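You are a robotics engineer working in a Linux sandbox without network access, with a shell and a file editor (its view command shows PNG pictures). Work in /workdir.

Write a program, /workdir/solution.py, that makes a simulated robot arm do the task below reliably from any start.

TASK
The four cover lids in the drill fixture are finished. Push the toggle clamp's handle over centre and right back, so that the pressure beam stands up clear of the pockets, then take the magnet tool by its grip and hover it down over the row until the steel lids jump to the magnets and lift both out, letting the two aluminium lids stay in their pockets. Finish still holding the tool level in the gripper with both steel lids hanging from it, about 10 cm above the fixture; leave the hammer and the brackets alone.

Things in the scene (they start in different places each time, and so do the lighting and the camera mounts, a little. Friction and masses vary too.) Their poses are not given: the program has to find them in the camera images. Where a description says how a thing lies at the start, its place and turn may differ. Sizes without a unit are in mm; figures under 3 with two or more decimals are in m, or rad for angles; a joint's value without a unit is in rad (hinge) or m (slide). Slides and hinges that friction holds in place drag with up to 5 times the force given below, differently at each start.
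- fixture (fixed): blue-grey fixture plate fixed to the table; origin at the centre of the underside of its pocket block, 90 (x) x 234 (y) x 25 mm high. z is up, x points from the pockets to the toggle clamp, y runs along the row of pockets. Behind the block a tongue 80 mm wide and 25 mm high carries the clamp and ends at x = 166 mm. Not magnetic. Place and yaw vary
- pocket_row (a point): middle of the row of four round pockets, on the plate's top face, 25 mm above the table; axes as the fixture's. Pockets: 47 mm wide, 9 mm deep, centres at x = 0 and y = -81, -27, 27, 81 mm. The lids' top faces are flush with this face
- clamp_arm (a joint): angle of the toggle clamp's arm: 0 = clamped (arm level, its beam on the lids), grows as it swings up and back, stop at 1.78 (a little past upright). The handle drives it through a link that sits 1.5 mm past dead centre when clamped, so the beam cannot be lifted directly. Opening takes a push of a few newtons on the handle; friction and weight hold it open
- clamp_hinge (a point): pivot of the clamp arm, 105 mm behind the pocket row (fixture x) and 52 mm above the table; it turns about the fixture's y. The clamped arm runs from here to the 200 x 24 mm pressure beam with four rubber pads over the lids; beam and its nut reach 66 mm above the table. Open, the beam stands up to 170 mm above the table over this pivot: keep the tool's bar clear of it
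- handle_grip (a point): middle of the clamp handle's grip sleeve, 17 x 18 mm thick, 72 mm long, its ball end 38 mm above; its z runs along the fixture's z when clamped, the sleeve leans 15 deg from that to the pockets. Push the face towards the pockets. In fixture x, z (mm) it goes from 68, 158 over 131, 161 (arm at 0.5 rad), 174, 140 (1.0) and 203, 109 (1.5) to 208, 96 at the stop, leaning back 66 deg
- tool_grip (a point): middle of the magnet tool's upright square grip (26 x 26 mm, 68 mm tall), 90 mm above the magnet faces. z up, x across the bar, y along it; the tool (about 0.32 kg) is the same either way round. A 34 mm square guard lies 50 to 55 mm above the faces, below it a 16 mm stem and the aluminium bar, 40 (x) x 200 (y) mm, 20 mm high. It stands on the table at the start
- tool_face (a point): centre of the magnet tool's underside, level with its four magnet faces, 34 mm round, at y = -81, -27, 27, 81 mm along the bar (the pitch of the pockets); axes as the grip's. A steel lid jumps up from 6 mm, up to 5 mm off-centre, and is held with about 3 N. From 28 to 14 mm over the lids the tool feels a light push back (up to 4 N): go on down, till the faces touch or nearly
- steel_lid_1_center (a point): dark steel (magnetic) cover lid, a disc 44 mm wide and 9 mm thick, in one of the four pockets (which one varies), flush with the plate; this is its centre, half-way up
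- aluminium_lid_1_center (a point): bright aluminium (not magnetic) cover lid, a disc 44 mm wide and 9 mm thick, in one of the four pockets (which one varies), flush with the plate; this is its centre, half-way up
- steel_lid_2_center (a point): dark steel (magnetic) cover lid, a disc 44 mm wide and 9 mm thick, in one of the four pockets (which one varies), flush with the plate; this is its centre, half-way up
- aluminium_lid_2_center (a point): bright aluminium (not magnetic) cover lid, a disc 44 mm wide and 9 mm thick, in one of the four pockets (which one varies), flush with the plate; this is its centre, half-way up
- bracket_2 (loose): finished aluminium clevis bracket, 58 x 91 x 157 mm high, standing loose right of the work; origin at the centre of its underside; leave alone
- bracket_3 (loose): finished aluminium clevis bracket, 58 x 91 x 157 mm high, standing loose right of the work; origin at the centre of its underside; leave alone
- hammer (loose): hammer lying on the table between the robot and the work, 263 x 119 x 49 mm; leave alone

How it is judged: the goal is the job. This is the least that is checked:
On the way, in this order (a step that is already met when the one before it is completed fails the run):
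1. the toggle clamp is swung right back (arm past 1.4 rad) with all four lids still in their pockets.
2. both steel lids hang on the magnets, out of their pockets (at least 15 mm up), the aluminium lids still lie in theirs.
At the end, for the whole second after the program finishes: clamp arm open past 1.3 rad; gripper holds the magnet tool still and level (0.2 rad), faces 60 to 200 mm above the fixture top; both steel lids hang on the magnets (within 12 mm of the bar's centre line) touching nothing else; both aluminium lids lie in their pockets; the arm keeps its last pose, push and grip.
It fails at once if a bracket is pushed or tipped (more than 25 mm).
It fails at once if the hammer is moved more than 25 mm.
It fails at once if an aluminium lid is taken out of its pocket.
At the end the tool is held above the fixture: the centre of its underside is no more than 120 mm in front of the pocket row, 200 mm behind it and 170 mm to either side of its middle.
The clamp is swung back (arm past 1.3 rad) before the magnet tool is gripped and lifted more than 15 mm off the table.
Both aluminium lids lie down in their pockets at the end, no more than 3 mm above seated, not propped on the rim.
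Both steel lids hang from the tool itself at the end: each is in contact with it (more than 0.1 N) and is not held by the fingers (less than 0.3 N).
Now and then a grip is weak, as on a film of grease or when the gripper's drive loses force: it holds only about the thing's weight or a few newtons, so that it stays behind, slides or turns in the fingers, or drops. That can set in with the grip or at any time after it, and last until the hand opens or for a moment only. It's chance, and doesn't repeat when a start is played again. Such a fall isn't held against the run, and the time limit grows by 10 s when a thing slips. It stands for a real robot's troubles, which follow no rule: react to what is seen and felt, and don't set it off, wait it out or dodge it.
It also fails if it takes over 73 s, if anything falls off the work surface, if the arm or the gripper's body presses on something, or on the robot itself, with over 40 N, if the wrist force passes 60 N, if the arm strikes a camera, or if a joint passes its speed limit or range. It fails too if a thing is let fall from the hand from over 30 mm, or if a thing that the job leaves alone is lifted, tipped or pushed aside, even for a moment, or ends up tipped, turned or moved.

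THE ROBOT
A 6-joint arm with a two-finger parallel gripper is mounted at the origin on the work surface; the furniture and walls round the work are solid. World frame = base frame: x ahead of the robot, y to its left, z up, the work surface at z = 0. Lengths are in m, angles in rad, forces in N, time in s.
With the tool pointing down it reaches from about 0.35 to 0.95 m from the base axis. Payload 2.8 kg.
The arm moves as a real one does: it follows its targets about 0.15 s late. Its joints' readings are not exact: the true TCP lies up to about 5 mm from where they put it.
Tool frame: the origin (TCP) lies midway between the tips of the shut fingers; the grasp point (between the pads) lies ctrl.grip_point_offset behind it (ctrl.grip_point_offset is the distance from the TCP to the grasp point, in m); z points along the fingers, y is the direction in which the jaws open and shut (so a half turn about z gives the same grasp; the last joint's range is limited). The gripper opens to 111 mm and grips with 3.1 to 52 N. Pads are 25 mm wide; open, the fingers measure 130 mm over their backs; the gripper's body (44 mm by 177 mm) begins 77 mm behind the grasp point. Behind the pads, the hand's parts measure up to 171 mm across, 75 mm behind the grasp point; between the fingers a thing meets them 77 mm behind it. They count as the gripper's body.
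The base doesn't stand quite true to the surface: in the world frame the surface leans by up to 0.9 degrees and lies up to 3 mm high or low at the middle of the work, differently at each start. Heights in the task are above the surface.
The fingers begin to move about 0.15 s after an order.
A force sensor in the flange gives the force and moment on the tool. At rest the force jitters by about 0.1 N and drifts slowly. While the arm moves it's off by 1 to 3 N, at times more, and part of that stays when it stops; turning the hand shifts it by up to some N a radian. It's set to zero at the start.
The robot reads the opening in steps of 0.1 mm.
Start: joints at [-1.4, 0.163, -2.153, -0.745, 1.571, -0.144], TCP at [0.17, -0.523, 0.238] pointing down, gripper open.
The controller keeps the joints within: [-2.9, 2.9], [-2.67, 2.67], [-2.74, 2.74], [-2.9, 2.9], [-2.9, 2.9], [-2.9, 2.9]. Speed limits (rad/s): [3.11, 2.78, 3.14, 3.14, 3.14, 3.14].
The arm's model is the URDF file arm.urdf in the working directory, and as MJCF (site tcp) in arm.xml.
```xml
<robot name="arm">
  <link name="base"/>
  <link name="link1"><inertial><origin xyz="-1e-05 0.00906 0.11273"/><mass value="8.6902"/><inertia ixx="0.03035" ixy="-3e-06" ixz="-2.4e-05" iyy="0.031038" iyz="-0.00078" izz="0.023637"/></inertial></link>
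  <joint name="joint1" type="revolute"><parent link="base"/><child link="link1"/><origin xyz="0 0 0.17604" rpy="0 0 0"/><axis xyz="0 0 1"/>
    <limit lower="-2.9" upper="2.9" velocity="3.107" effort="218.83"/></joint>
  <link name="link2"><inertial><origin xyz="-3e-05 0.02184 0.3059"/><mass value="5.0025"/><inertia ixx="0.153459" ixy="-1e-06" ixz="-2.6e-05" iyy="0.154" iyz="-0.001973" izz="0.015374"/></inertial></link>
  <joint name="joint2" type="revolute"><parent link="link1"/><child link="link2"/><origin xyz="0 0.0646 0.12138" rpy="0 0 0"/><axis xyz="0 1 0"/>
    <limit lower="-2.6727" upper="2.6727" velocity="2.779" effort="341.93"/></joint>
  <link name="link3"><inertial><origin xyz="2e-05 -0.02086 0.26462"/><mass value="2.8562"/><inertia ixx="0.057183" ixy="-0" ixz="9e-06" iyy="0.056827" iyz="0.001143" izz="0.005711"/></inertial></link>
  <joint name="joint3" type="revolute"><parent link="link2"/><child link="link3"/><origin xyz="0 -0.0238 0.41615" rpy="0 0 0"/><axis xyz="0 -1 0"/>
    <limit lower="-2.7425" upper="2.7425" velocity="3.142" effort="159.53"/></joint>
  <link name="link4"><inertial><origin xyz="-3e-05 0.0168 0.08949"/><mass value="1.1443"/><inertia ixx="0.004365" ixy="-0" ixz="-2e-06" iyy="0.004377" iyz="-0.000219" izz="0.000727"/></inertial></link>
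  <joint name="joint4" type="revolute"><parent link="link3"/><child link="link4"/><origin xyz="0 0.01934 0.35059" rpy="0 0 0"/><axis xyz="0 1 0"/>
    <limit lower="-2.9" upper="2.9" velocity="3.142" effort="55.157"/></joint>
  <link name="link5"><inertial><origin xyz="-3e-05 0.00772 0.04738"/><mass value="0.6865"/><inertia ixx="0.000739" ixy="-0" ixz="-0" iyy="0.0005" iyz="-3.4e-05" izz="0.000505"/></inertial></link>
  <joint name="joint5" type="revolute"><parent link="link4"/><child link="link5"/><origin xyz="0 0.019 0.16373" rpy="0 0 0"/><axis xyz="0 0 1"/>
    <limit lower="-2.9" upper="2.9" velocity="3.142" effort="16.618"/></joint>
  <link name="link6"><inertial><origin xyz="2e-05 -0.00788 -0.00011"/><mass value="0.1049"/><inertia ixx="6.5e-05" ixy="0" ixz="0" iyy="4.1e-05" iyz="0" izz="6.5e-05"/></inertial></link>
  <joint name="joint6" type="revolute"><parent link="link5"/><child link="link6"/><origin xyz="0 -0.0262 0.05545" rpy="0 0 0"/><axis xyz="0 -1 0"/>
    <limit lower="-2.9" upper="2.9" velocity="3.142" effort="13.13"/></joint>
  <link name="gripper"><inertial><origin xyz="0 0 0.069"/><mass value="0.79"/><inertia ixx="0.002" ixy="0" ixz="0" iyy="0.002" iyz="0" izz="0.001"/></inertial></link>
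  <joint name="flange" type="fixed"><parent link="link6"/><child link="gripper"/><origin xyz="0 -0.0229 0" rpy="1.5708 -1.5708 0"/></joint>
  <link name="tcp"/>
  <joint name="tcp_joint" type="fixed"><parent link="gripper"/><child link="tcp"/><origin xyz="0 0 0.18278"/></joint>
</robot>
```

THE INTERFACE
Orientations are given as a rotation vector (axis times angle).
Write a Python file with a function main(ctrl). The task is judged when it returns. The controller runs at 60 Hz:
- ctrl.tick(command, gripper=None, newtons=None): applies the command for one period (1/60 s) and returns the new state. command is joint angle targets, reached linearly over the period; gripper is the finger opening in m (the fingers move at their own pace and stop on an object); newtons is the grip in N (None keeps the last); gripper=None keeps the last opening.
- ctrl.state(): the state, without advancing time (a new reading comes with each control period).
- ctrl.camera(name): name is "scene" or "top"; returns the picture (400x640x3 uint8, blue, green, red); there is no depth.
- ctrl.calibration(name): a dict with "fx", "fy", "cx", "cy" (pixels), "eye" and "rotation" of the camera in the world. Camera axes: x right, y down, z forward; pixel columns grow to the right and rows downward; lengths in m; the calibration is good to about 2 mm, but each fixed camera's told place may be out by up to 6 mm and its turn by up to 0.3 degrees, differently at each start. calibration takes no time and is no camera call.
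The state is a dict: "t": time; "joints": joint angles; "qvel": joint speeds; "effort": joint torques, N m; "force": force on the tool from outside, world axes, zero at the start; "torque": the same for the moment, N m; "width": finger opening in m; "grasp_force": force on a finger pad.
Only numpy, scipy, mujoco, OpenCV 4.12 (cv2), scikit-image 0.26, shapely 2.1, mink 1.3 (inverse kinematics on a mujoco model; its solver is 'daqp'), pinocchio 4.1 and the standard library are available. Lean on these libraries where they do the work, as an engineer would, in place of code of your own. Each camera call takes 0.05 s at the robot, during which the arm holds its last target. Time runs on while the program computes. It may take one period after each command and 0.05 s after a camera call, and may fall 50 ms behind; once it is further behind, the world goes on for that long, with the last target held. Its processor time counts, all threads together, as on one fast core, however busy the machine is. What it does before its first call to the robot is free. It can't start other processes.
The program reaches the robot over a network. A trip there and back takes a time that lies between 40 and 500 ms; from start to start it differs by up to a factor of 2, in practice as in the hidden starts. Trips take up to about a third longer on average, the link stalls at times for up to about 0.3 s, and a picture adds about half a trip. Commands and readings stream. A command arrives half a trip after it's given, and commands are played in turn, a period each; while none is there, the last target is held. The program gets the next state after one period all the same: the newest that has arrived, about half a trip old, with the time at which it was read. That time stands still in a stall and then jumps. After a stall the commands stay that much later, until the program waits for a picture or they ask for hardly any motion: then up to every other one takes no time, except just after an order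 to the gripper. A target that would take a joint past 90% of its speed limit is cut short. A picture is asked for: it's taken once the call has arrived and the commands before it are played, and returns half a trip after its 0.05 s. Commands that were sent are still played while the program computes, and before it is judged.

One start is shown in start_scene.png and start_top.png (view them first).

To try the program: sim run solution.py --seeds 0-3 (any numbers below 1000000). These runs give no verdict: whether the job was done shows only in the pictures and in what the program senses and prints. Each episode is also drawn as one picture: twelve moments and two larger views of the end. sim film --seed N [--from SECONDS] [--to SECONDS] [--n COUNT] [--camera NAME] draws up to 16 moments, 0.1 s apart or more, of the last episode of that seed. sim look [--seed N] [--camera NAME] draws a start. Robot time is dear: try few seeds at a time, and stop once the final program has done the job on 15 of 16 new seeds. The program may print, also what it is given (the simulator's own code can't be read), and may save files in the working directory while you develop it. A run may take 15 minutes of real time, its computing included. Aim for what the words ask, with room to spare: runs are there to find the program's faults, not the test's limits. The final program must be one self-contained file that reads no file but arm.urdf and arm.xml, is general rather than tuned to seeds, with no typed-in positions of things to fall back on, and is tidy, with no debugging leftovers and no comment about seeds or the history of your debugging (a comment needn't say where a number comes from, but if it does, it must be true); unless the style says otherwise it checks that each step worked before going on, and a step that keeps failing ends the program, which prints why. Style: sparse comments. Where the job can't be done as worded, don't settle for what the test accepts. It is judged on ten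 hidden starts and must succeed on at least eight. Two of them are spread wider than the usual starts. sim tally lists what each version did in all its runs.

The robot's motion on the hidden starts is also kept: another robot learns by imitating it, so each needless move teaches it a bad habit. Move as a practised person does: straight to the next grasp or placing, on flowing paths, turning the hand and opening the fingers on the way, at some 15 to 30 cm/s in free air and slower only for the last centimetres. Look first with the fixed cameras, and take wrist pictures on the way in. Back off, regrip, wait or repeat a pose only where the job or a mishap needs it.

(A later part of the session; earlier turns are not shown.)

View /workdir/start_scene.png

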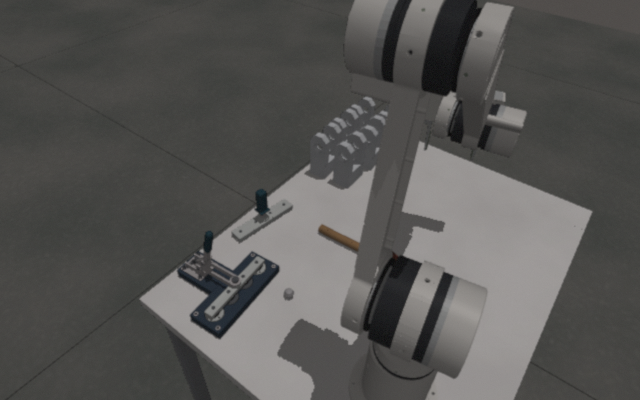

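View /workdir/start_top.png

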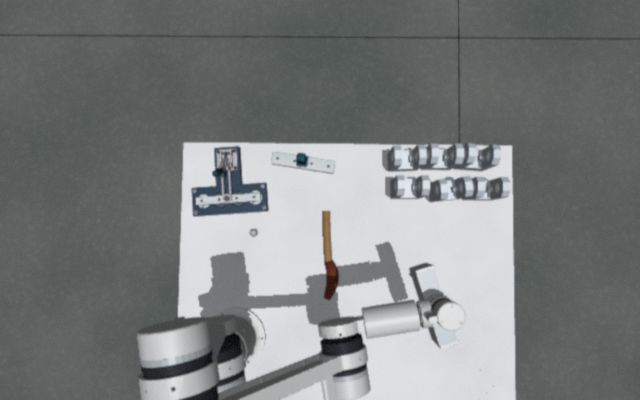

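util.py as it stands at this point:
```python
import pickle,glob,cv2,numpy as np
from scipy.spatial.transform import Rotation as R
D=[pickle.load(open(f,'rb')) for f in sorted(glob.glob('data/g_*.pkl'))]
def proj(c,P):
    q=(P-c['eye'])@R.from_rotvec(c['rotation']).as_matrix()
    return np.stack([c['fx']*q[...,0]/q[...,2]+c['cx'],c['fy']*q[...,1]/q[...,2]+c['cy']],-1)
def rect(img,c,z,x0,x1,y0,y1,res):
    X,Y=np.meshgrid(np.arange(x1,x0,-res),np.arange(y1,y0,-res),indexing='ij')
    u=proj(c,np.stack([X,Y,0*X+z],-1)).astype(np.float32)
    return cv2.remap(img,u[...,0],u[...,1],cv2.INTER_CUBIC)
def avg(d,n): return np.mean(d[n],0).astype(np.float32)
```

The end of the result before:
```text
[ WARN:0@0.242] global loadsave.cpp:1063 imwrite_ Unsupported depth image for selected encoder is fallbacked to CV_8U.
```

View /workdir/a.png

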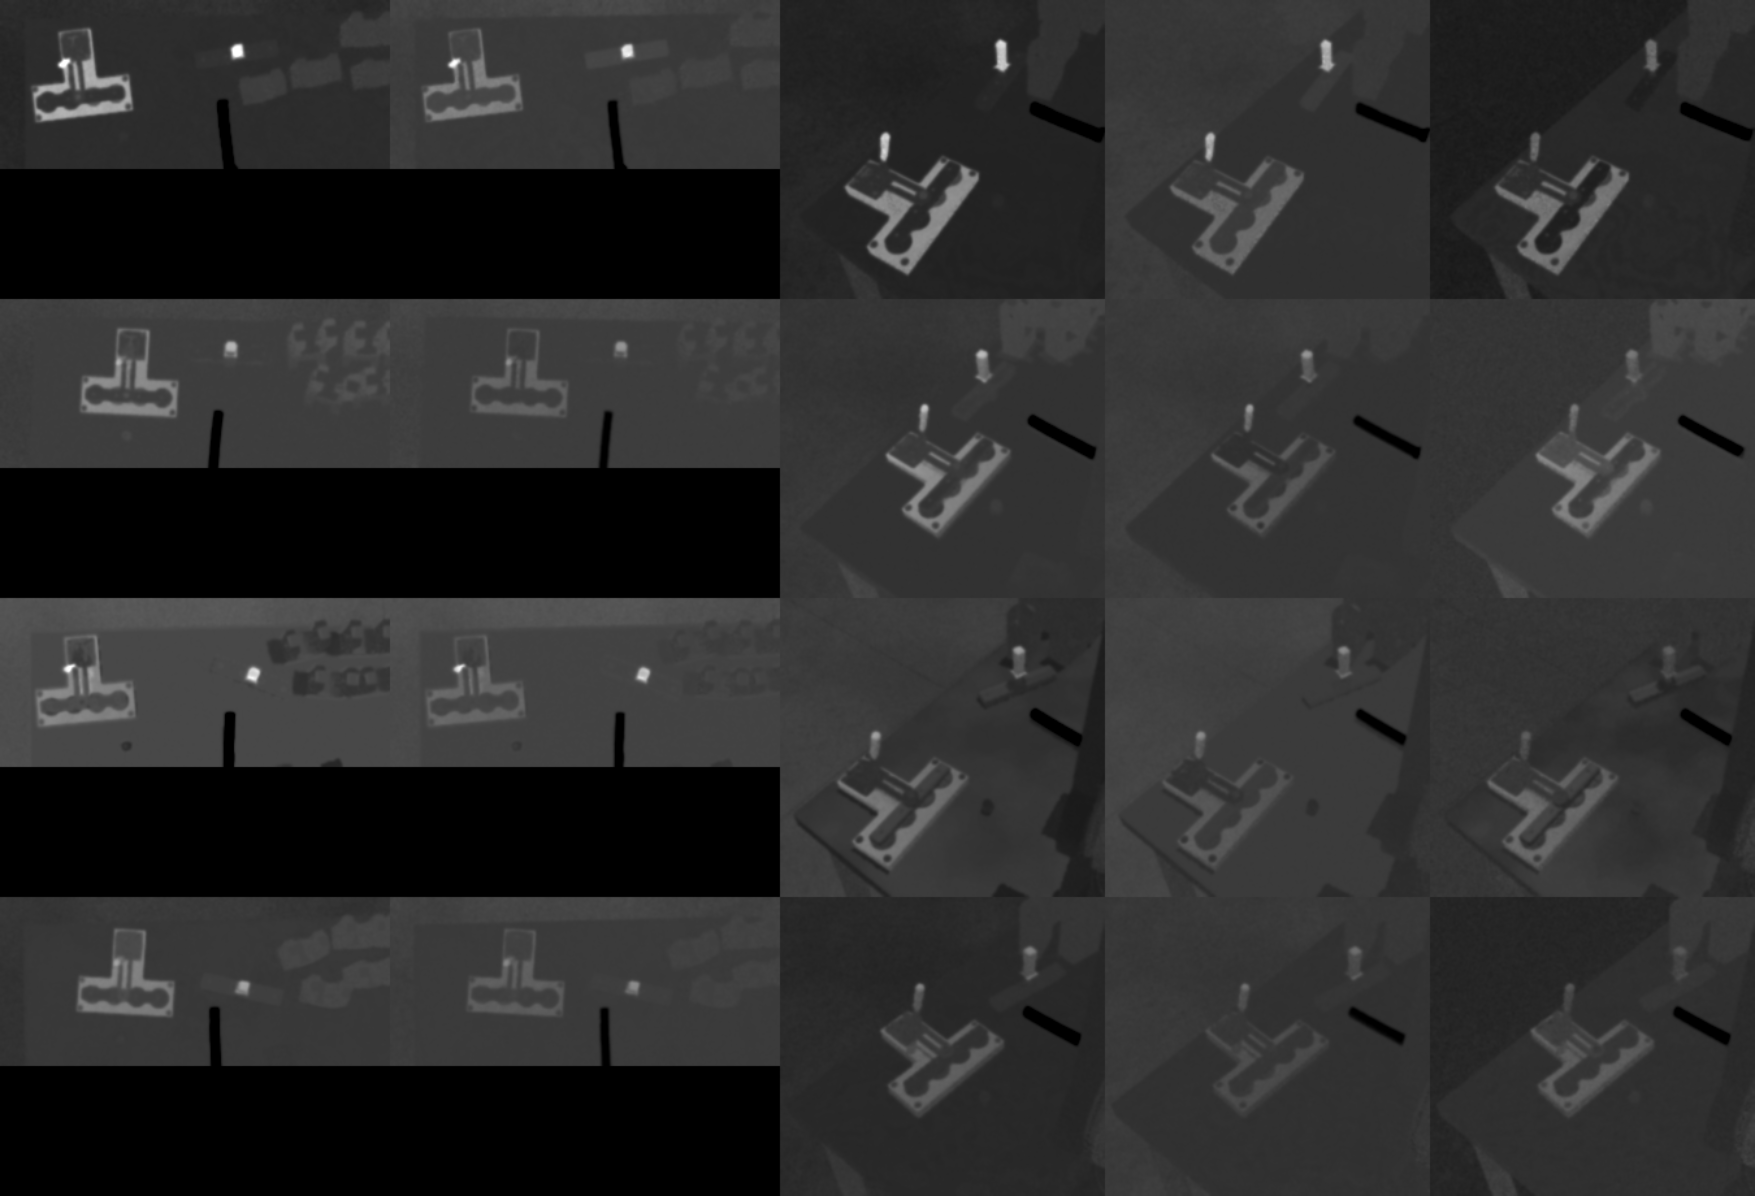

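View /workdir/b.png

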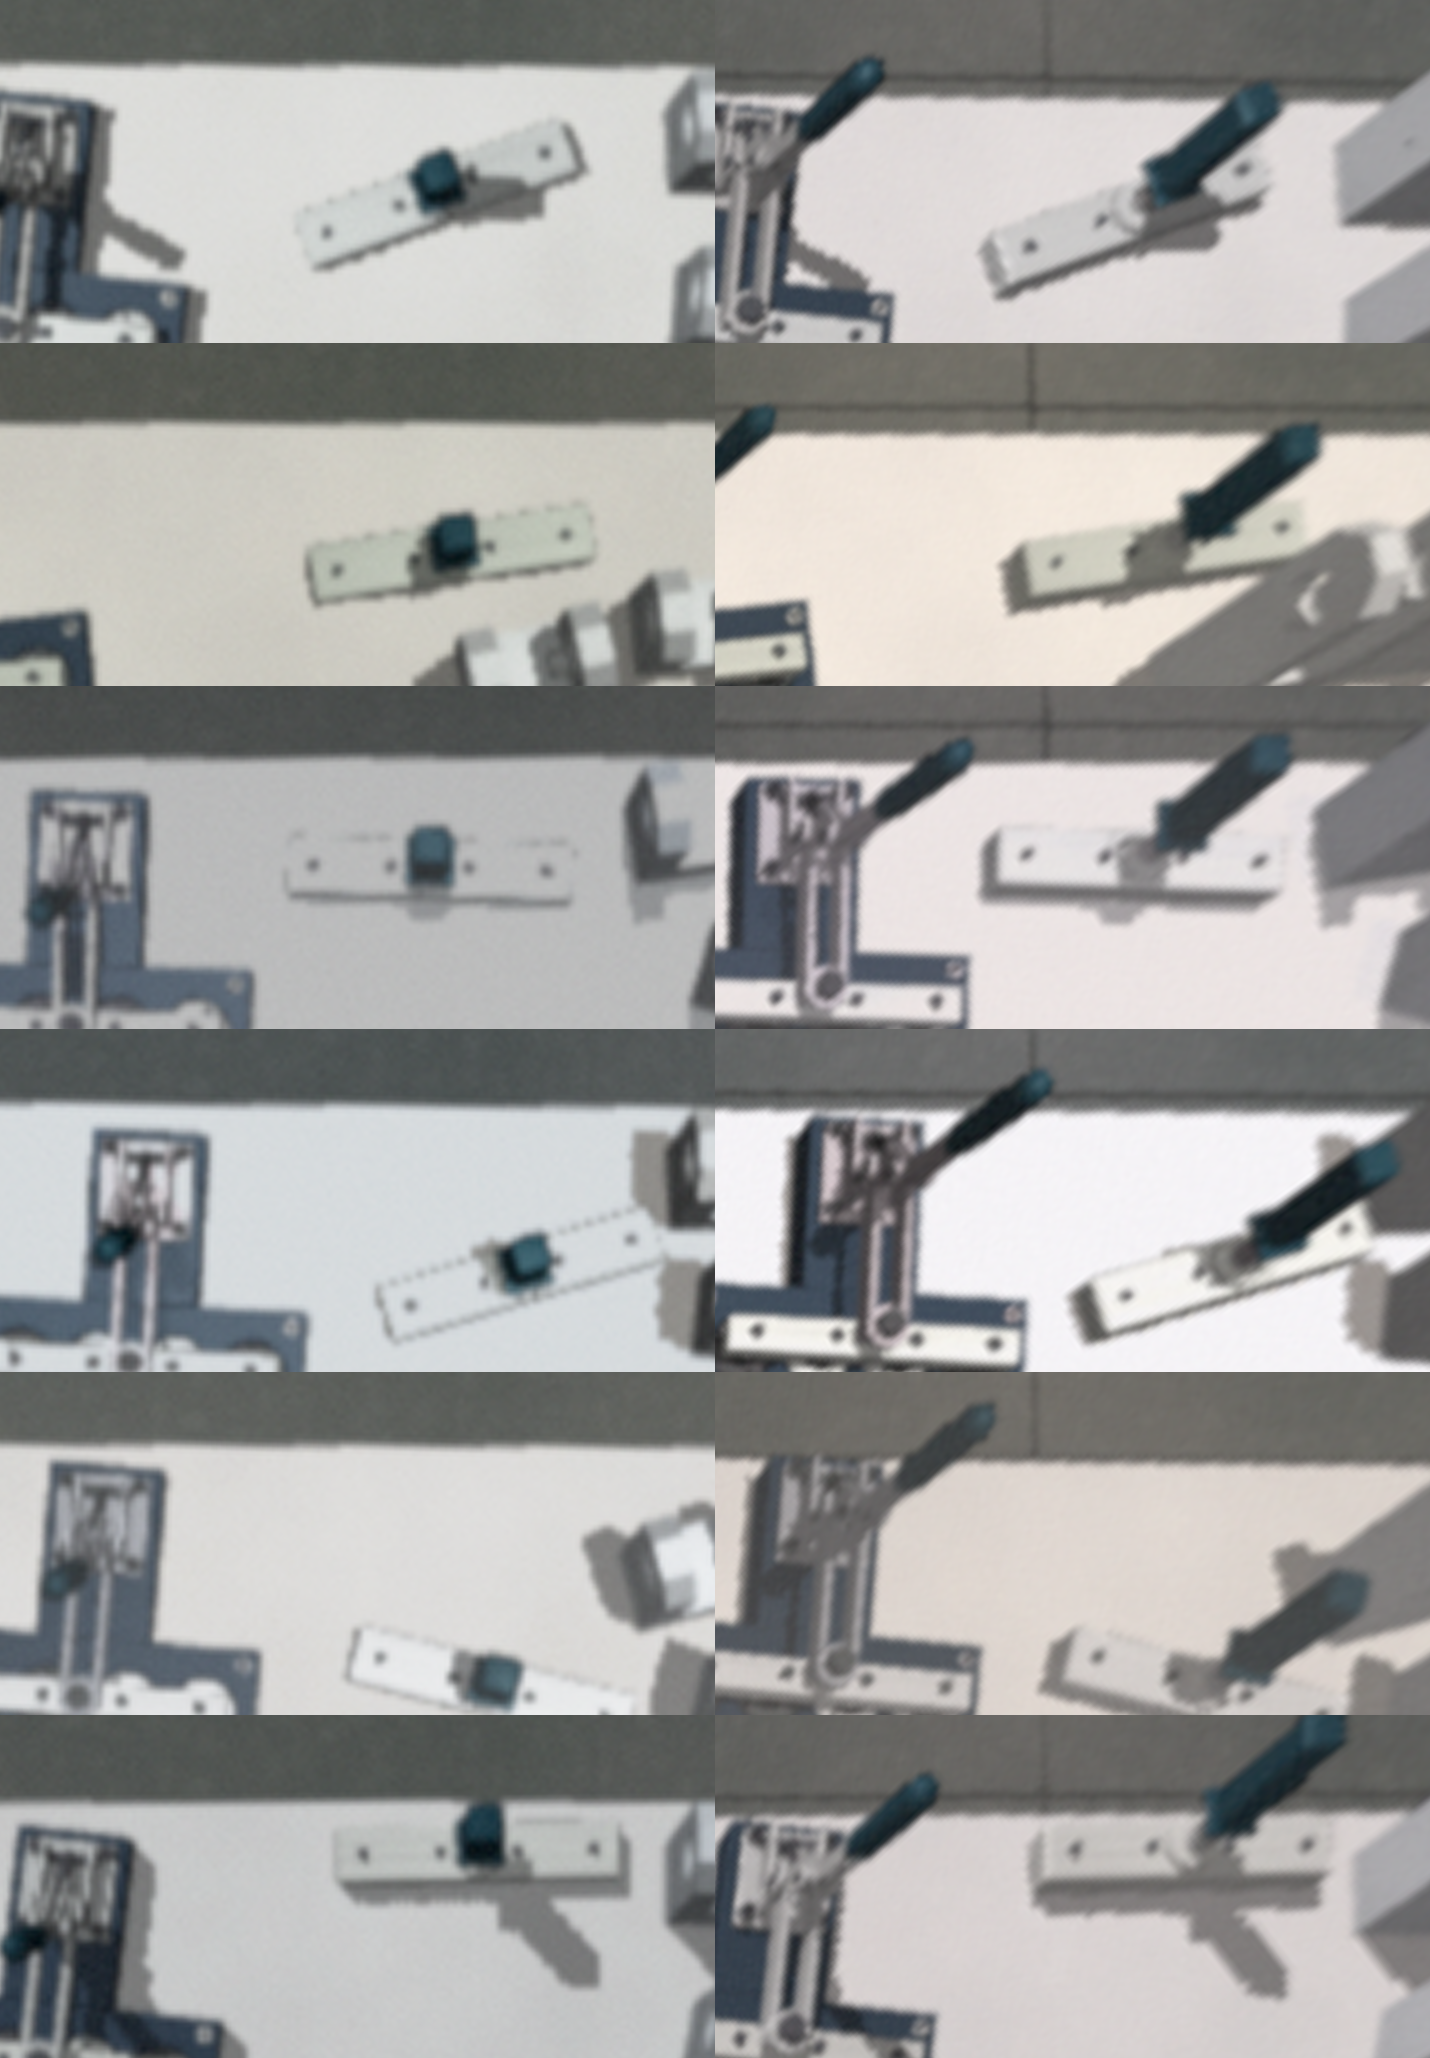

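```bash
cd /workdir; cat > vis.py <<'E'
import cv2
import mujoco
import numpy as np
from scipy.optimize import least_squares
from scipy.spatial.transform import Rotation

cv2.setNumThreads(1)

MM = 0.001
CAMERAS = ("top", "scene")
PLATE_TOP = 0.025
POCKETS_Y = np.array([-81, -27, 27, 81]) * MM
PLATE_SCREWS = np.array([[x, y, 25.5] for x in (-34, 34) for y in (-106, 106)]) * MM
BAR_SCREWS = np.array([[0, y, 0.0205] for y in POCKETS_Y])


class Failure(Exception):
    pass


def pose(position, yaw=0.0, lean=(0.0, 0.0)):
    T = np.eye(4)
    T[:3, :3] = (Rotation.from_rotvec([*lean, 0]) * Rotation.from_rotvec([0, 0, yaw])).as_matrix()
    T[:3, 3] = position
    return T


def apply(T, points):
    return np.asarray(points) @ T[:3, :3].T + T[:3, 3]


def yaw_of(T):
    return np.arctan2(T[1, 0], T[0, 0])


class Camera:
    def __init__(self, calibration, error=np.zeros(6)):
        self.calibration = calibration
        self.focal = np.array([calibration["fx"], calibration["fy"]])
        self.centre = np.array([calibration["cx"], calibration["cy"]])
        self.eye = calibration["eye"] + error[:3]
        self.R = (Rotation.from_rotvec(error[3:]) * Rotation.from_rotvec(calibration["rotation"])).as_matrix()

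    def project(self, points):
        p = (points - self.eye) @ self.R
        return p[..., :2] / p[..., 2:] * self.focal + self.centre

    def at_height(self, pixel, z):
        ray = self.R @ np.append((pixel - self.centre) / self.focal, 1)
        return self.eye + ray * (z - self.eye[2]) / ray[2]

    def sample(self, image, points):
        uv = self.project(points).astype(np.float32).reshape(len(points), -1, 2)
        return cv2.remap(image, uv, None, cv2.INTER_CUBIC, borderMode=cv2.BORDER_REPLICATE)

    def flat_view(self, image, T, z, xs, ys):
        """The image laid onto the plane z of frame T; rows run along xs, columns along ys."""
        x, y = np.meshgrid(xs, ys, indexing="ij")
        return self.sample(image, apply(T, np.dstack([x, y, np.full_like(x, z)])))


def grey(image):
    return image.astype(np.float32).mean(2)


def tint(image, channel):
    """Excess of blue (0) or green (1) over red, relative to the picture's general cast."""
    smooth = cv2.GaussianBlur(image.astype(np.float32), (0, 0), 0.8) + 4
    ratio = (smooth[..., channel] - smooth[..., 2]) / (smooth[..., channel] + smooth[..., 2])
    return ratio - np.median(ratio[::4, ::4])


def disc(radius):
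    return cv2.getStructuringElement(cv2.MORPH_ELLIPSE, (2 * radius + 1,) * 2)


def find_screws(camera, image, T, screws, bright, shift, turn):
    """Finds a pattern of screw heads near pose T. Returns the summed contrast and {index: pixel}."""
    half = np.ceil(np.abs(screws[:, :2]).max(0) / MM + shift + 20 + [110 * np.sin(min(turn, 1.57)), 0])
    xs, ys = (np.arange(-h, h + 1) * MM for h in half)
    flat = np.log(np.maximum(camera.flat_view(grey(image), T, screws[0, 2], xs, ys), 5))
    flat = cv2.GaussianBlur(flat if bright else -flat, (0, 0), 2.0 if bright else 1.0)
    ring = disc(9) - np.pad(disc(7), 2)
    contrast = np.clip(flat - cv2.dilate(flat, ring), 0, 0.3)
    best = (-1, None)
    for angle in np.linspace(-turn, turn, 2 * int(turn / 0.015) + 1):
        cells = np.rint(apply(pose(0, angle), screws)[:, :2] / MM + half).astype(int)
        total = sum(contrast[r - shift:r + shift + 1, c - shift:c + shift + 1] for r, c in cells)
        if total.max() > best[0]:
            best = total.max(), cells - shift + np.unravel_index(total.argmax(), total.shape)
    hat = cv2.morphologyEx(flat, cv2.MORPH_TOPHAT, disc(8))
    grid = np.mgrid[-7:8, -7:8]
    found = {}
    for i, (r, c) in enumerate(best[1]):
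        if contrast[r - 2:r + 3, c - 2:c + 3].max() < 0.06:
            continue
        weight = hat[r - 7:r + 8, c - 7:c + 8] * disc(7)
        weight = np.maximum(weight - 0.4 * weight.max(), 0)
        xy = (np.array([r, c]) - half + (grid * weight).sum((1, 2)) / weight.sum()) * MM
        found[i] = camera.project(apply(T, [*xy, screws[i, 2]]))
    return best[0], found


def rough_fixture(camera, image):
    """Matches the plate's T-shaped outline to the largest blue patch."""
    blue = tint(image, 0)
    _, _, stats, centres = cv2.connectedComponentsWithStats(
        cv2.morphologyEx(np.uint8(blue > 0.09), cv2.MORPH_CLOSE, disc(2)))
    if len(stats) < 2:
        raise Failure("the fixture is not in view")
    middle = camera.at_height(centres[1 + stats[1:, cv2.CC_STAT_AREA].argmax()], 0)
    step = 3 * MM
    span = np.arange(-85, 86) * step
    flat = np.clip(camera.flat_view(blue, pose(middle), PLATE_TOP, span, span), 0, 0.15)
    grid = np.dstack([*np.meshgrid(span[25:-25], span[25:-25], indexing="ij"), np.zeros((121, 121))])
    best = (-1, None)
    for yaw in np.radians(np.arange(-180, 180, 4)):
        x, y, _ = np.moveaxis(np.abs(local := apply(pose(0, -yaw), grid)), 2, 0)
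        plate = (x < 0.045) & (y < 0.117) & ((x > 0.02) | (y > 0.103))
        plate |= (local[..., 0] > 0.04) & (x < 0.166) & (y < 0.04) & ((x < 0.09) | (y > 0.033))
        _, score, _, (c, r) = cv2.minMaxLoc(cv2.matchTemplate(flat, np.float32(plate), cv2.TM_CCOEFF_NORMED))
        if score > best[0]:
            best = score, pose(middle + [(r - 25) * step, (c - 25) * step, 0], yaw)
    if best[0] < 0.5:
        raise Failure("the fixture is not in view")
    return best[1]


def teal_patches(image):
    """Pixel centres of the teal patches: the tool's grip and the clamp's handle."""
    green, blue = tint(image, 1), tint(image, 0)
    mask = np.uint8((green > 0.07) & (green > 0.62 * blue))
    _, _, stats, centres = cv2.connectedComponentsWithStats(cv2.morphologyEx(mask, cv2.MORPH_OPEN, disc(1)))
    return [c for c, s in zip(centres[1:], stats[1:]) if 25 < s[cv2.CC_STAT_AREA] < 600]
E
cat > t1.py <<'E'
from util import *
from vis import *
import time
np.set_printoptions(precision=1,suppress=True,linewidth=200)
S={n:[] for n in CAMERAS}
for d in D:
    cams={n:Camera(d[n+'_cal']) for n in CAMERAS}
    t=time.process_time();F=rough_fixture(cams['top'],d['top'][0]);t=time.process_time()-t
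    print(F[:3,3]*1e3,np.degrees(yaw_of(F)),t)
    for n in CAMERAS:
        s,f=find_screws(cams[n],d[n][0],F,PLATE_SCREWS,True,22,.07)
        if len(f)==4:
            P=np.array([apply(np.linalg.inv(F),cams[n].at_height(f[i],.0255)) for i in range(4)])[:,:2]*1e3
            print('  ',n,round(s,2),P.mean(0),np.array([np.linalg.norm(P[a]-P[b]) for a,b in((0,1),(2,3),(0,2),(1,3),(0,3),(1,2))]), [cams[n].at_height(p,.1)*1e3 for p in teal_patches(d[n][0])])
        else: print(n,s,f)
E
python t1.py
```

```text
[427.6 -12.    0. ] -4.0 0.1476012069999999
top 0.15913343 {0: array([269.5, 210.3])}
scene 0.47262144 {0: array([280.3, 268. ]), 1: array([216.3, 324.2]), 3: array([197.7, 307.7])}
[436.6  52.5   0. ] -8.000000000000002 0.148077856
top 0.24259615 {0: array([252.1, 212.5]), 2: array([254.6, 191.5])}
scene 0.22143984 {1: array([196.4, 346.2]), 3: array([177.4, 329. ])}
[422.6 -10.4   0. ] 0.0 0.14413957500000008
top 0.2087555 {2: array([270.5, 185.7])}
scene 0.25931978 {1: array([225.4, 321.6]), 3: array([204.1, 307.3])}
[416.   54.1   0. ] 4.0 0.13314429100000003
top 0.2865858 {0: array([248.1, 201.7]), 2: array([245.7, 180.2])}
scene 0.294425 {1: array([225.5, 340.9])}
[408.2 -87.9   0. ] -8.000000000000002 0.12650811899999992
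top 0.23538637 {0: array([291.6, 223.6]), 2: array([293.3, 201.8])}
scene 0.20897675 {1: array([253.2, 297.7]), 3: array([234.2, 283.2])}
[419.7 -60.1   0. ] 0.0 0.12410676799999987
top 0.22216797 {0: array([282.1, 206.8]), 1: array([214.3, 203.4])}
scene 0.27381086 {1: array([249.4, 313.6]), 3: array([228.4, 300.3])}
[432.7 -64.7   0. ] -4.0 0.13163456099999982
top 0.20322895 {0: array([279.1, 204.8]), 2: array([279.9, 183.2])}
scene 0.20914984 {1: array([236.9, 314.4]), 3: array([218.4, 299.7])}
[423.7 -95.8   0. ] -4.0 0.13903727300000002
top 0.13643122 {0: array([295.9, 211.9])}
scene 0.29914474 {1: array([258.5, 301.7])}
[429.1  42.1   0. ] 4.0 0.13504622199999972
top 0.26418924 {0: array([249.8, 208.4]), 2: array([248.6, 187. ]), 3: array([180.6, 193.4])}
scene 0.33381987 {1: array([212.1, 339.9]), 3: array([190.9, 325.1])}
[429.1 -64.2   0. ] -4.0 0.13537117200000015
top 0.07337093 {0: array([279.4, 208.6])}
scene 0.20826626 {1: array([235.8, 299.4])}
[413.8 -33.9   0. ] -8.000000000000002 0.13238994099999957
top 0.24647427 {0: array([276.2, 219.2])}
scene 0.38140893 {0: array([292.6, 255.3]), 1: array([230. , 305.6]), 3: array([212.4, 289.6])}
[431.2  44.7   0. ] 4.0 0.1309661099999997
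top 0.2138319 {0: array([259.3, 204.3]), 2: array([257.9, 183.3])}
scene 0.271739 {1: array([208.8, 351.3]), 2: array([240.6, 273.2]), 3: array([185.2, 338.4])}
```

```bash
cd /workdir; cat > t2.py <<'E'
from util import *
from vis import *
rows=[]
for d in [D[i] for i in (1,4,9,10)]:
    cams={n:Camera(d[n+'_cal']) for n in CAMERAS}
    F=rough_fixture(cams['top'],d['top'][0])
    rows.append(np.hstack([cams[n].flat_view(d[n][0],F,.025,np.arange(-60,60,.33)*MM,np.arange(-140,140,.33)*MM)*g for n,g in (('top',1.5),('scene',2.))]))
cv2.imwrite('a.png',np.vstack(rows))
E
python t2.py
```

View /workdir/a.png

```text
[ WARN:0@1.151] global loadsave.cpp:1063 imwrite_ Unsupported depth image for selected encoder is fallbacked to CV_8U.
```

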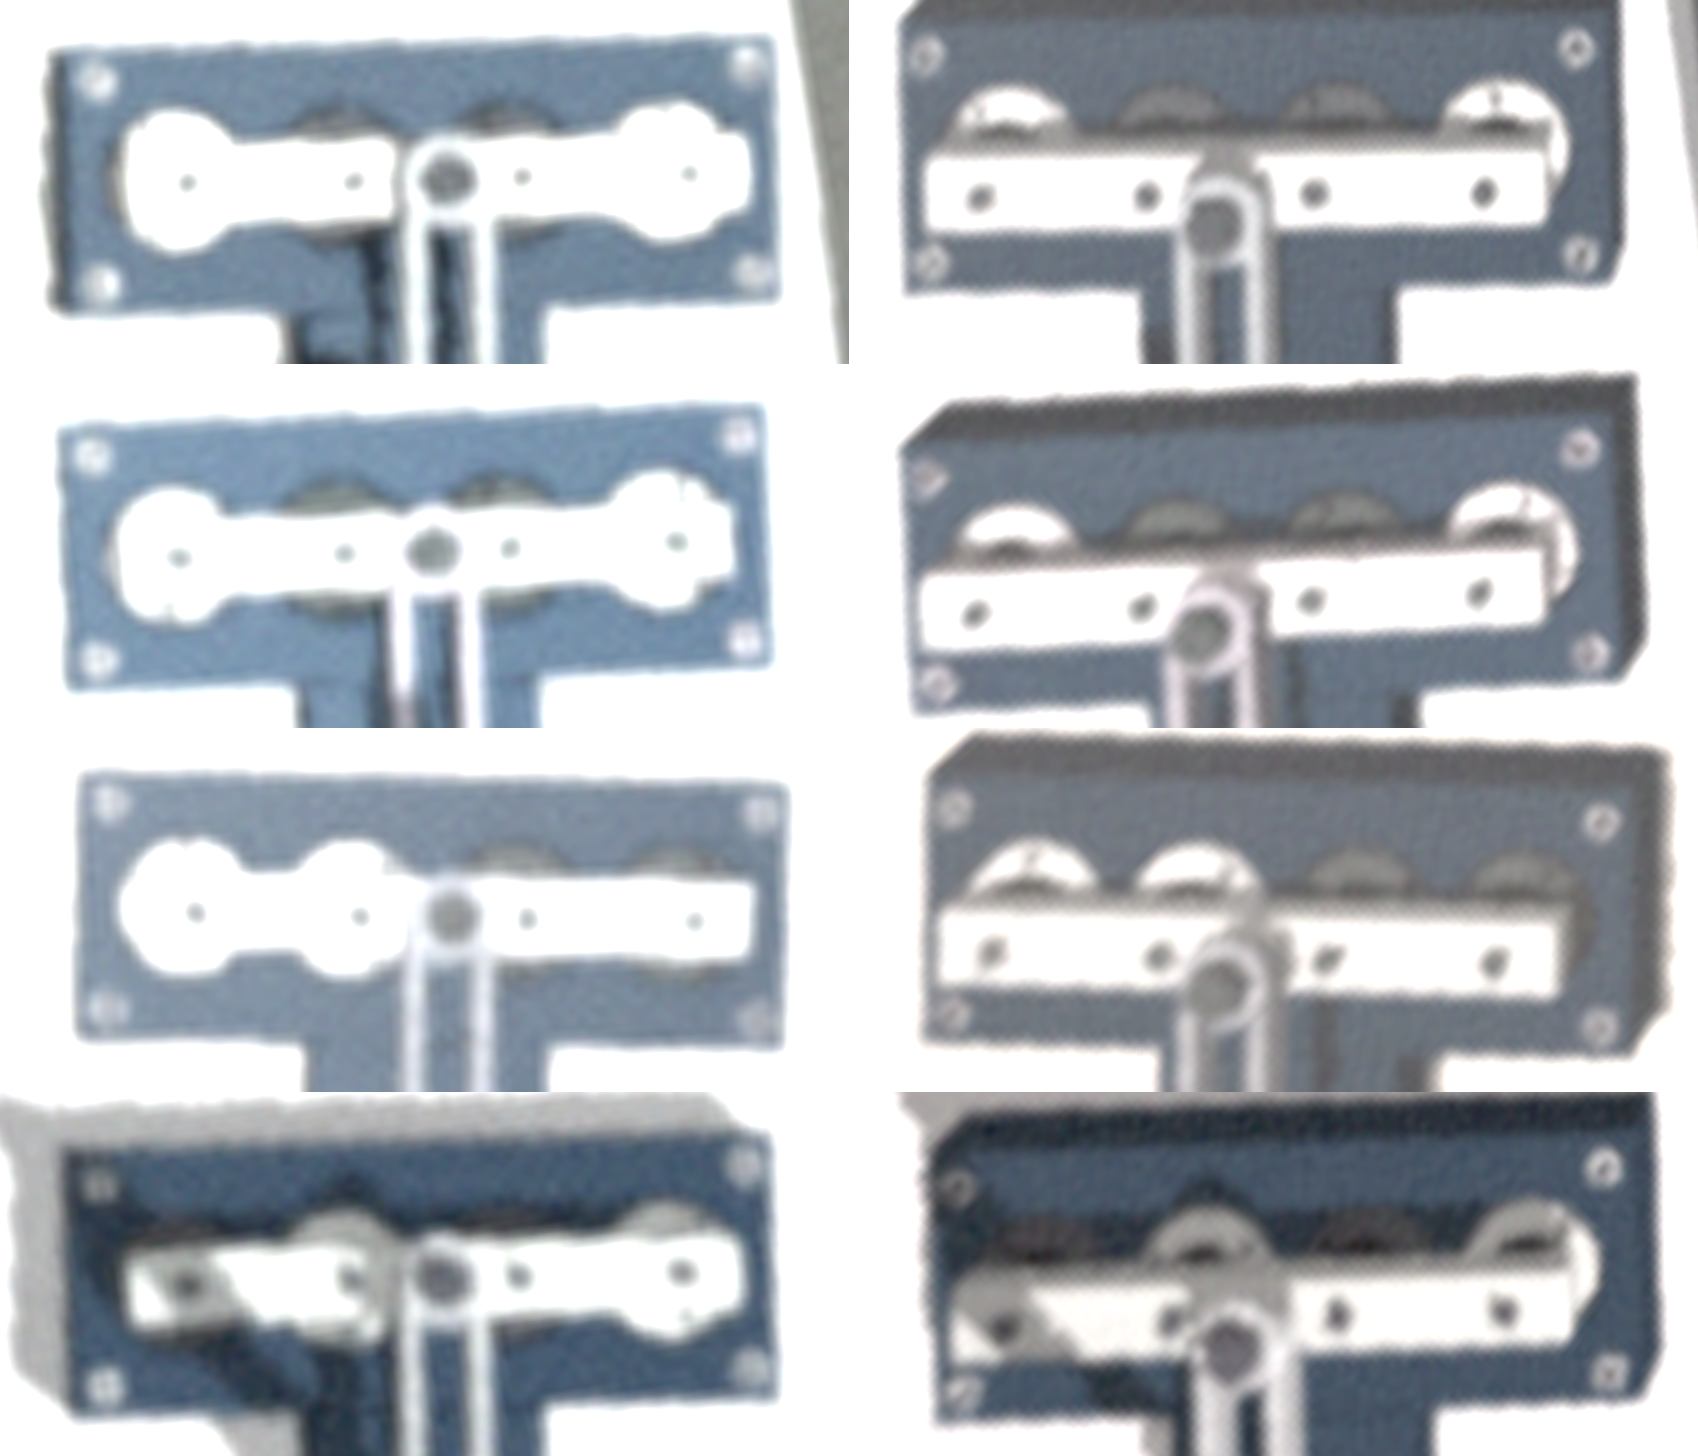

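```bash
cd /workdir; python - <<'E'
s=open('vis.py').read()
s=s.replace('''PLATE_SCREWS = np.array([[x, y, 25.5] for x in (-34, 34) for y in (-106, 106)]) * MM
''','''# Clear stretches of the plate's top outline: middle x, y in mm and outward normal.
PLATE_EDGES = np.array([(-45, y, -1, 0) for y in (-76, -38, 0, 38, 76)]
                       + [(45, y, 1, 0) for y in (-80, -65, 65, 80)]
                       + [(x, 117 * s, 0, s) for x in (-9, 9) for s in (-1, 1)]
                       + [(68, 40 * s, 0, s) for s in (-1, 1)], float)
''')
a=s.index('def find_screws'); b=s.index('def rough_fixture')
s=s[:a]+'''def find_screws(camera, image, T, shift, turn):
    """Finds the dark screw heads on the tool's bar near pose T. Returns a score and {index: pixel}."""
    half = np.ceil([shift + 20 + 81 * np.sin(turn), shift + 101])
    xs, ys = (np.arange(-h, h + 1) * MM for h in half)
    flat = camera.flat_view(grey(image), T, BAR_SCREWS[0, 2], xs, ys)
    dark = cv2.GaussianBlur(-np.log(np.maximum(flat, 5)), (0, 0), 1.0)
    contrast = np.clip(dark - cv2.dilate(dark, disc(9) - np.pad(disc(7), 2)), 0, 0.3)
    near = cv2.GaussianBlur(cv2.dilate(contrast, disc(1)), (0, 0), 1.0)
    score, cells = -1, None
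    for angle in np.linspace(-turn, turn, 2 * int(turn / 0.015) + 1):
        at = np.rint(apply(pose(0, angle), BAR_SCREWS)[:, :2] / MM + half).astype(int)
        total = sum(near[r - shift:r + shift + 1, c - shift:c + shift + 1] for r, c in at)
        if total.max() > score:
            score, cells = total.max(), at - shift + np.unravel_index(total.argmax(), total.shape)
    hat = cv2.morphologyEx(dark, cv2.MORPH_TOPHAT, disc(8))
    found = {}
    for i, (r, c) in enumerate(cells):
        if near[r, c] > 0.08:
            weight = hat[r - 7:r + 8, c - 7:c + 8] * disc(7)
            weight = np.maximum(weight - 0.4 * weight.max(), 0)
            xy = np.array([r, c]) - half + (np.mgrid[-7:8, -7:8] * weight).sum((1, 2)) / weight.sum()
            found[i] = camera.project(apply(T, [*xy * MM, BAR_SCREWS[i, 2]]))
    return score, found


def find_edges(camera, image, T, reach):
    """Finds the plate's outline near pose T. Returns (outline stretch, pixel) pairs."""
    blue, _, red = cv2.split(image.astype(np.float32))
    blue -= red * np.median(blue[::4, ::4] / (red[::4, ::4] + 1e-3))
    across = np.arange(-reach, reach + 0.1, 0.25)
    found = []
    for edge in PLATE_EDGES:
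        middle, normal = np.append(edge[:2], PLATE_TOP / MM), np.append(edge[2:], 0)
        strip = middle + across[:, None, None] * normal + np.arange(-15, 16)[:, None] * np.cross(normal, [0, 0, 1])
        profile = camera.sample(blue, apply(T, strip * MM)).mean(1)
        k = gaussian_filter1d(profile, 5, order=1).argmin()
        if 0 < k < len(across) - 1:
            found.append((edge, camera.project(apply(T, (middle + across[k] * normal) * MM))))
    return found


def edge_misfit(camera, T, found):
    """Distances in pixels of the found points from the outline at pose T."""
    edges, pixels = (np.array(column) for column in zip(*found))
    middles = np.column_stack([edges[:, :2] * MM, np.full(len(edges), PLATE_TOP)])
    a = camera.project(apply(T, middles))
    along = camera.project(apply(T, middles + np.cross(edges[:, [2, 3, 3]] * [MM, MM, 0], [0, 0, 1]))) - a
    gap = pixels - a
    return (along[:, 0] * gap[:, 1] - along[:, 1] * gap[:, 0]) / np.linalg.norm(along, axis=1)


def screw_misfit(camera, T, found):
    return np.ravel([camera.project(apply(T, BAR_SCREWS[i])) - pixel for i, pixel in found.items()])


def soften(misfit):
    """Scales pixel misfits by their noise and limits the pull of outliers."""
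    r = misfit / 0.25
    return r / (1 + (r / 2) ** 2) ** 0.3


'''+s[b:]
s=s.replace("from scipy.optimize","from scipy.ndimage import gaussian_filter1d\nfrom scipy.optimize")
s+='''

def rough_tool(cameras, images, fixture):
    """Pose of the standing tool: a teal grip with the bar's screw heads around it."""
    best = (0.35, None)
    for pixel in teal_patches(images["top"]):
        for floor in (0, PLATE_TOP):
            T = pose([*cameras["top"].at_height(pixel, floor + 0.1)[:2], floor])
            x, y, _ = apply(np.linalg.inv(fixture), T[:3, 3])
            if (abs(x) < 0.07 and abs(y) < 0.14) != (floor > 0):
                continue
            score, found = find_screws(cameras["top"], images["top"], T, 10, np.pi / 2)
            if score > best[0] and len(found) >= 2:
                best = score, (found, floor)
    if best[1] is None:
        return None
    found, floor = best[1]
    i, j = min(found), max(found)
    a, b = (cameras["top"].at_height(found[k], floor + BAR_SCREWS[k, 2]) for k in (i, j))
    along = (b - a) / np.linalg.norm(b - a)
    return pose([*(a - along * POCKETS_Y[i])[:2], floor], np.arctan2(-along[0], along[1]))


def survey(calibrations, images):
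    """Fits the fixture, the tool, the table's plane and both cameras' mounting errors together."""
    cameras = {name: Camera(calibrations[name]) for name in CAMERAS}
    fixture = rough_fixture(cameras["top"], images["top"])
    tool = rough_tool(cameras, images, fixture)
    if tool is None:
        raise Failure("the magnet tool is not in view")
    spread = np.array([2 * MM, 0.008, 0.008] + 2 * (3 * [3 * MM] + 3 * [0.002]))
    middle = (fixture[:2, 3] + tool[:2, 3]) / 2

    def unpack(p):
        height, lean = p[6], p[7:9]
        on_table = [pose([x, y, height + lean[0] * (y - middle[1]) - lean[1] * (x - middle[0])], yaw, lean)
                    for x, y, yaw in (p[:3], p[3:6])]
        return {n: Camera(calibrations[n], e) for n, e in zip(CAMERAS, (p[9:15], p[15:]))}, *on_table

    def misfit(p):
        cameras, fixture, tool = unpack(p)
        return np.concatenate([soften(edge_misfit(cameras[n], fixture, edges[n])) for n in CAMERAS]
                              + [soften(screw_misfit(cameras[n], tool, screws[n])) for n in CAMERAS]
                              + [p[6:] / spread])

    p = np.array([*fixture[:2, 3], yaw_of(fixture), *tool[:2, 3], yaw_of(tool), *0 * spread])
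    for reach, with_scene in ((24, False), (7, True)):
        edges = {n: find_edges(cameras[n], images[n], fixture, reach) for n in CAMERAS}
        screws = {n: find_screws(cameras[n], images[n], tool, 10, 0.04)[1] if with_scene or n == "top" else {}
                  for n in CAMERAS}
        if min(map(len, edges.values())) < 8:
            raise Failure("the fixture's outline is not clear in both cameras")
        p = least_squares(misfit, p, x_scale=0.003, ftol=1e-4, max_nfev=30).x
        cameras, fixture, tool = unpack(p)
    global DBG; DBG=(p,edges,screws)
    return cameras, fixture, tool
'''
open('vis.py','w').write(s)
E
cat > t1.py <<'E'
from util import *
from vis import *
import vis,time
np.set_printoptions(precision=1,suppress=True,linewidth=200)
E_={n:[] for n in CAMERAS}
for d in D:
    t=time.process_time();c,F,T=survey({n:d[n+'_cal'] for n in CAMERAS},{n:d[n][0] for n in CAMERAS});t=time.process_time()-t
    p,e,s=vis.DBG
    print(F[:3,3]*1e3,np.degrees(yaw_of(F)).round(1),T[:3,3]*1e3,np.degrees(yaw_of(T)).round(1),round(t,2),p[6:]*1e3)
    for n in CAMERAS: print('   ',n,edge_misfit(c[n],F,e[n]),list(s[n]),screw_misfit(c[n],T,s[n]))
E
python t1.py
```

```text
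[423.1  -3.6  -0.1] -5.8 [ 520.1 -299.5   -0.6] 20.2 0.31 [-0.4 -1.4  9.3 -2.9  2.7  1.5  1.8  1.8  0.1  2.9 -2.7 -0.6 -0.9 -1.6  0.3]
    top [ 0.5  0.3  0.3  0.3  0.1  0.9  0.6  0.9  0.7 -0.2  0.1 -0.2 -0.   0.1 -0.6] [0, 2, 3] [-0.1 -0.   0.1  0.   0.1 -0. ]
    scene [-0.1 -0.1 -0.   0.4  0.2 -0.   0.2  0.1  0.1 -0.1 -0.2 -0.3 -0.3 -0.5 -0.7] [0, 2, 3] [ 0.1 -0.5 -0.   0.1 -0.1  0.2]
[430.6  49.8   0.4] -6.9 [ 498.8 -358.7   -1.3] -11.0 0.32 [-0.4  3.3  5.2 -2.5 -0.6  0.9 -0.4  1.6 -0.7  2.6  0.6  0.1  0.  -1.4  1.6]
    top [ 0.2  0.3  0.1  0.2  0.2  0.9  0.7  0.7  0.8 -0.2 -0.1 -0.2 -0.1  0.  -0.1] [0, 2, 3] [-0.1  0.  -0.   0.1  0.2 -0. ]
    scene [-0.1  0.2  0.1  0.1  0.   0.1  0.1  0.   0.  -0.1 -0.2 -0.1  0.1  0.2 -0. ] [0, 2, 3] [ 0.  -0.1 -0.1  0.  -0.   0.1]
[424.   -9.5  -3. ] 1.0 [ 410.  -440.3   -0.7] 0.7 0.32 [-1.8 -5.3  2.1  1.2  0.7  2.5  1.  -0.9  0.3 -1.2 -0.7  1.7 -0.9  0.  -0.7]
    top [ 0.2  0.2  0.3  0.3  0.2  0.4  0.3  0.3  0.8 -0.1  0.1  0.1  0.2  0.1 -0.3] [0, 2, 3] [-0.1  0.  -0.1 -0.2  0.1  0.1]
    scene [-0.2 -0.  -0.   0.1  0.1 -0.  -0.   0.   0.   0.1 -0.  -0.1  0.1  0.2  0.1] [0, 2, 3] [ 0.  -0.   0.1  0.   0.   0. ]
[421.7  49.   -4.4] 6.0 [ 520.  -321.1   -3.2] 9.0 0.32 [-3.7 -6.6 12.6  3.  -3.2  4.6 -1.1 -2.1  0.3 -2.9  3.3  3.8  0.1 -0.5 -0.6]
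    top [0.3 0.2 0.3 0.2 0.2 0.7 0.7 0.7 0.8 0.2 0.2 0.1 0.1 0.3 0.2] [0, 2, 3] [ 0.   0.  -0.4 -0.4  0.3  0.1]
    scene [ 0.   0.3  0.   0.3  0.1  0.3  0.3  0.1  0.2  0.2  0.1 -0.1  0.1  0.5  0.1] [0, 2, 3] [ 0.2 -0.3 -0.4  0.2  0.2  0.1]
[412.  -92.8  -4.1] -5.9 [ 478.5 -460.4   -0.2] -4.7 0.32 [ -2.2 -12.4  10.2   1.7  -2.    4.6  -0.8  -1.3   2.   -1.6   2.    0.3   1.1   0.   -2.1]
    top [0.2 0.3 0.4 0.4 0.3 0.6 0.7 0.6 0.5 0.2 0.1 0.3 0.1 0.1 0.3] [0, 2, 3] [-0.  -0.1  0.1 -0.1 -0.2 -0. ]
    scene [ 0.1  0.1  0.1  0.   0.   0.2  0.2  0.1  0.1 -0.1  0.  -0.5  0.   0.3  0.1] [0, 2, 3] [ 0.1 -0.   0.1  0.   0.1  0. ]
[424.  -55.4  -0.5] -1.7 [ 537.4 -299.3   -0.6] -1.8 0.29 [-0.5 -5.2 12.5  2.2  0.4  1.9  0.9 -1.5 -1.2 -2.2 -0.4 -0.8 -0.1  0.3  0.4]
    top [0.3 0.1 0.1 0.1 0.1 0.2 0.3 0.3 0.1 0.  0.2 0.1 0.  0.2 0.2] [0, 1, 2, 3] [-0.2 -0.  -0.2  0.2  0.2  0.1  0.3 -0.1]
    scene [ 0.   0.1  0.2  0.   0.3  0.2  0.2  0.1  0.  -0.2 -0.1 -0.4 -0.1  0.3 -0. ] [0, 2, 3] [-0.1 -0.1 -0.1  0.   0.1 -0. ]
[430.2 -66.3  -0.7] -4.0 [ 395.  -419.3   -2.8] -3.0 0.32 [-1.8  6.5  4.3 -1.3 -0.8  2.1 -0.   0.6 -0.9  1.3  0.7  1.9 -1.1 -1.1  1.5]
    top [ 0.3  0.3  0.3  0.2  0.   0.4  0.4  0.7  0.6  0.   0.   0.  -0.   0.2  0.5] [0, 2, 3] [-0.2 -0.   0.2  0.  -0.   0.1]
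    scene [ 0.1  0.  -0.1  0.1  0.   0.1  0.  -0.1 -0.   0.   0.  -0.1  0.   0.4  0.2] [3] [-0.1 -0.2]
[427.2 -97.1  -2.8] -3.3 [ 495.  -366.1   -2.2] 16.8 0.32 [-2.5 -4.2  8.6  1.7 -1.3  4.7 -0.4 -1.5  1.2 -1.7  1.3  0.9  0.2  0.1 -1.5]
    top [0.3 0.3 0.3 0.3 0.3 0.4 0.4 0.3 0.6 0.1 0.1 0.3 0.1 0.2 0.1] [0, 3] [-0.  -0.2 -0.1 -0.1]
    scene [ 0.  -0.1  0.2 -0.1  0.3  0.1  0.1  0.1  0.1  0.1  0.2 -0.3 -0.  -0.  -0.2] [0, 3] [ 0.2 -0.1  0.1  0.2]
[431.1  45.   -0.9] 3.7 [ 483.9 -356.5    2.6] -22.7 0.29 [  0.9 -10.2  11.2   1.1   1.6   1.2   0.8  -1.    0.2  -1.1  -1.6  -3.2   1.1   0.8  -0.8]
    top [ 0.3  0.2  0.3  0.1  0.2  0.3  0.1  0.6  0.6 -0.2 -0.1 -0.1 -0.7 -0.1  0.1] [0, 2, 3] [-0.1  0.   0.2 -0.1 -0.1 -0. ]
    scene [ 0.2  0.   0.2  0.1  0.1  0.3  0.3  0.1  0.1 -0.4 -1.9 -0.5 -1.9 -0.1 -2. ] [0, 1, 2, 3] [ 0.  -0.1  0.2 -0.1 -0.1  0.1 -0.1  0.2]
[432.1 -62.3  -2.3] -5.0 [ 441.9 -346.7   -2.1] -14.7 0.31 [-2.2 -1.1  8.6  0.7 -1.6  4.3 -0.3 -0.8 -0.3 -0.7  1.6  0.7 -0.  -0.3  0.3]
    top [0.2 0.3 0.2 0.2 0.2 0.6 0.4 0.5 0.7 0.1 0.2 0.1 0.  0.3 0.5] [0, 1, 3] [-0.1  0.  -0.  -0.1  0.2  0. ]
    scene [ 0.2 -0.1  0.3 -0.3  0.1  0.2  0.2 -0.1 -0.1  0.1  0.2 -0.1  0.2  0.3 -0.3] [0, 2, 3] [-0.  -0.  -0.1  0.1  0.  -0. ]
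[415.2 -28.4  -3.2] -6.8 [ 565.2 -330.7    0.5] 1.0 0.33 [ -1.2 -17.5  10.6  -0.4   2.1   6.1   2.1  -0.2  -0.8   0.4  -2.   -3.3   0.6  -0.    0.5]
    top [ 0.4  0.3  0.2  0.3  0.1  0.6  0.4  1.1  1.1 -0.1  0.3  0.1  0.4  0.4 -0.1] [0, 2, 3] [ 0.1  0.   0.   0.   0.  -0.1]
    scene [-0.1  0.3  0.2  0.4  0.1  0.3  0.4  0.2  0.2 -0.4 -0.4 -0.4 -0.4 -0.2 -1. ] [0, 2, 3] [ 0.  -0.4  0.1  0.1 -0.2  0.4]
[428.1  45.2  -4.7] 3.5 [ 548.7 -260.6   -1.7] 19.2 0.3 [ -3.2 -13.2   8.   -2.   -0.8   3.7   0.4   0.9   0.4   2.1   0.9   3.5  -0.3  -2.2   0.4]
    top [0.2 0.2 0.3 0.1 0.2 0.1 0.3 0.5 0.3 0.1 0.  0.1 0.2 0.1 0.4] [0, 2, 3] [-0.1 -0.1  0.1  0.   0.1  0.1]
    scene [ 0.2  0.   0.   0.2  0.   0.2  0.2  0.1  0.1  0.1  0.1 -0.2  0.   0.7  0.1] [0, 3] [ 0.1  0.  -0.1  0. ]
```

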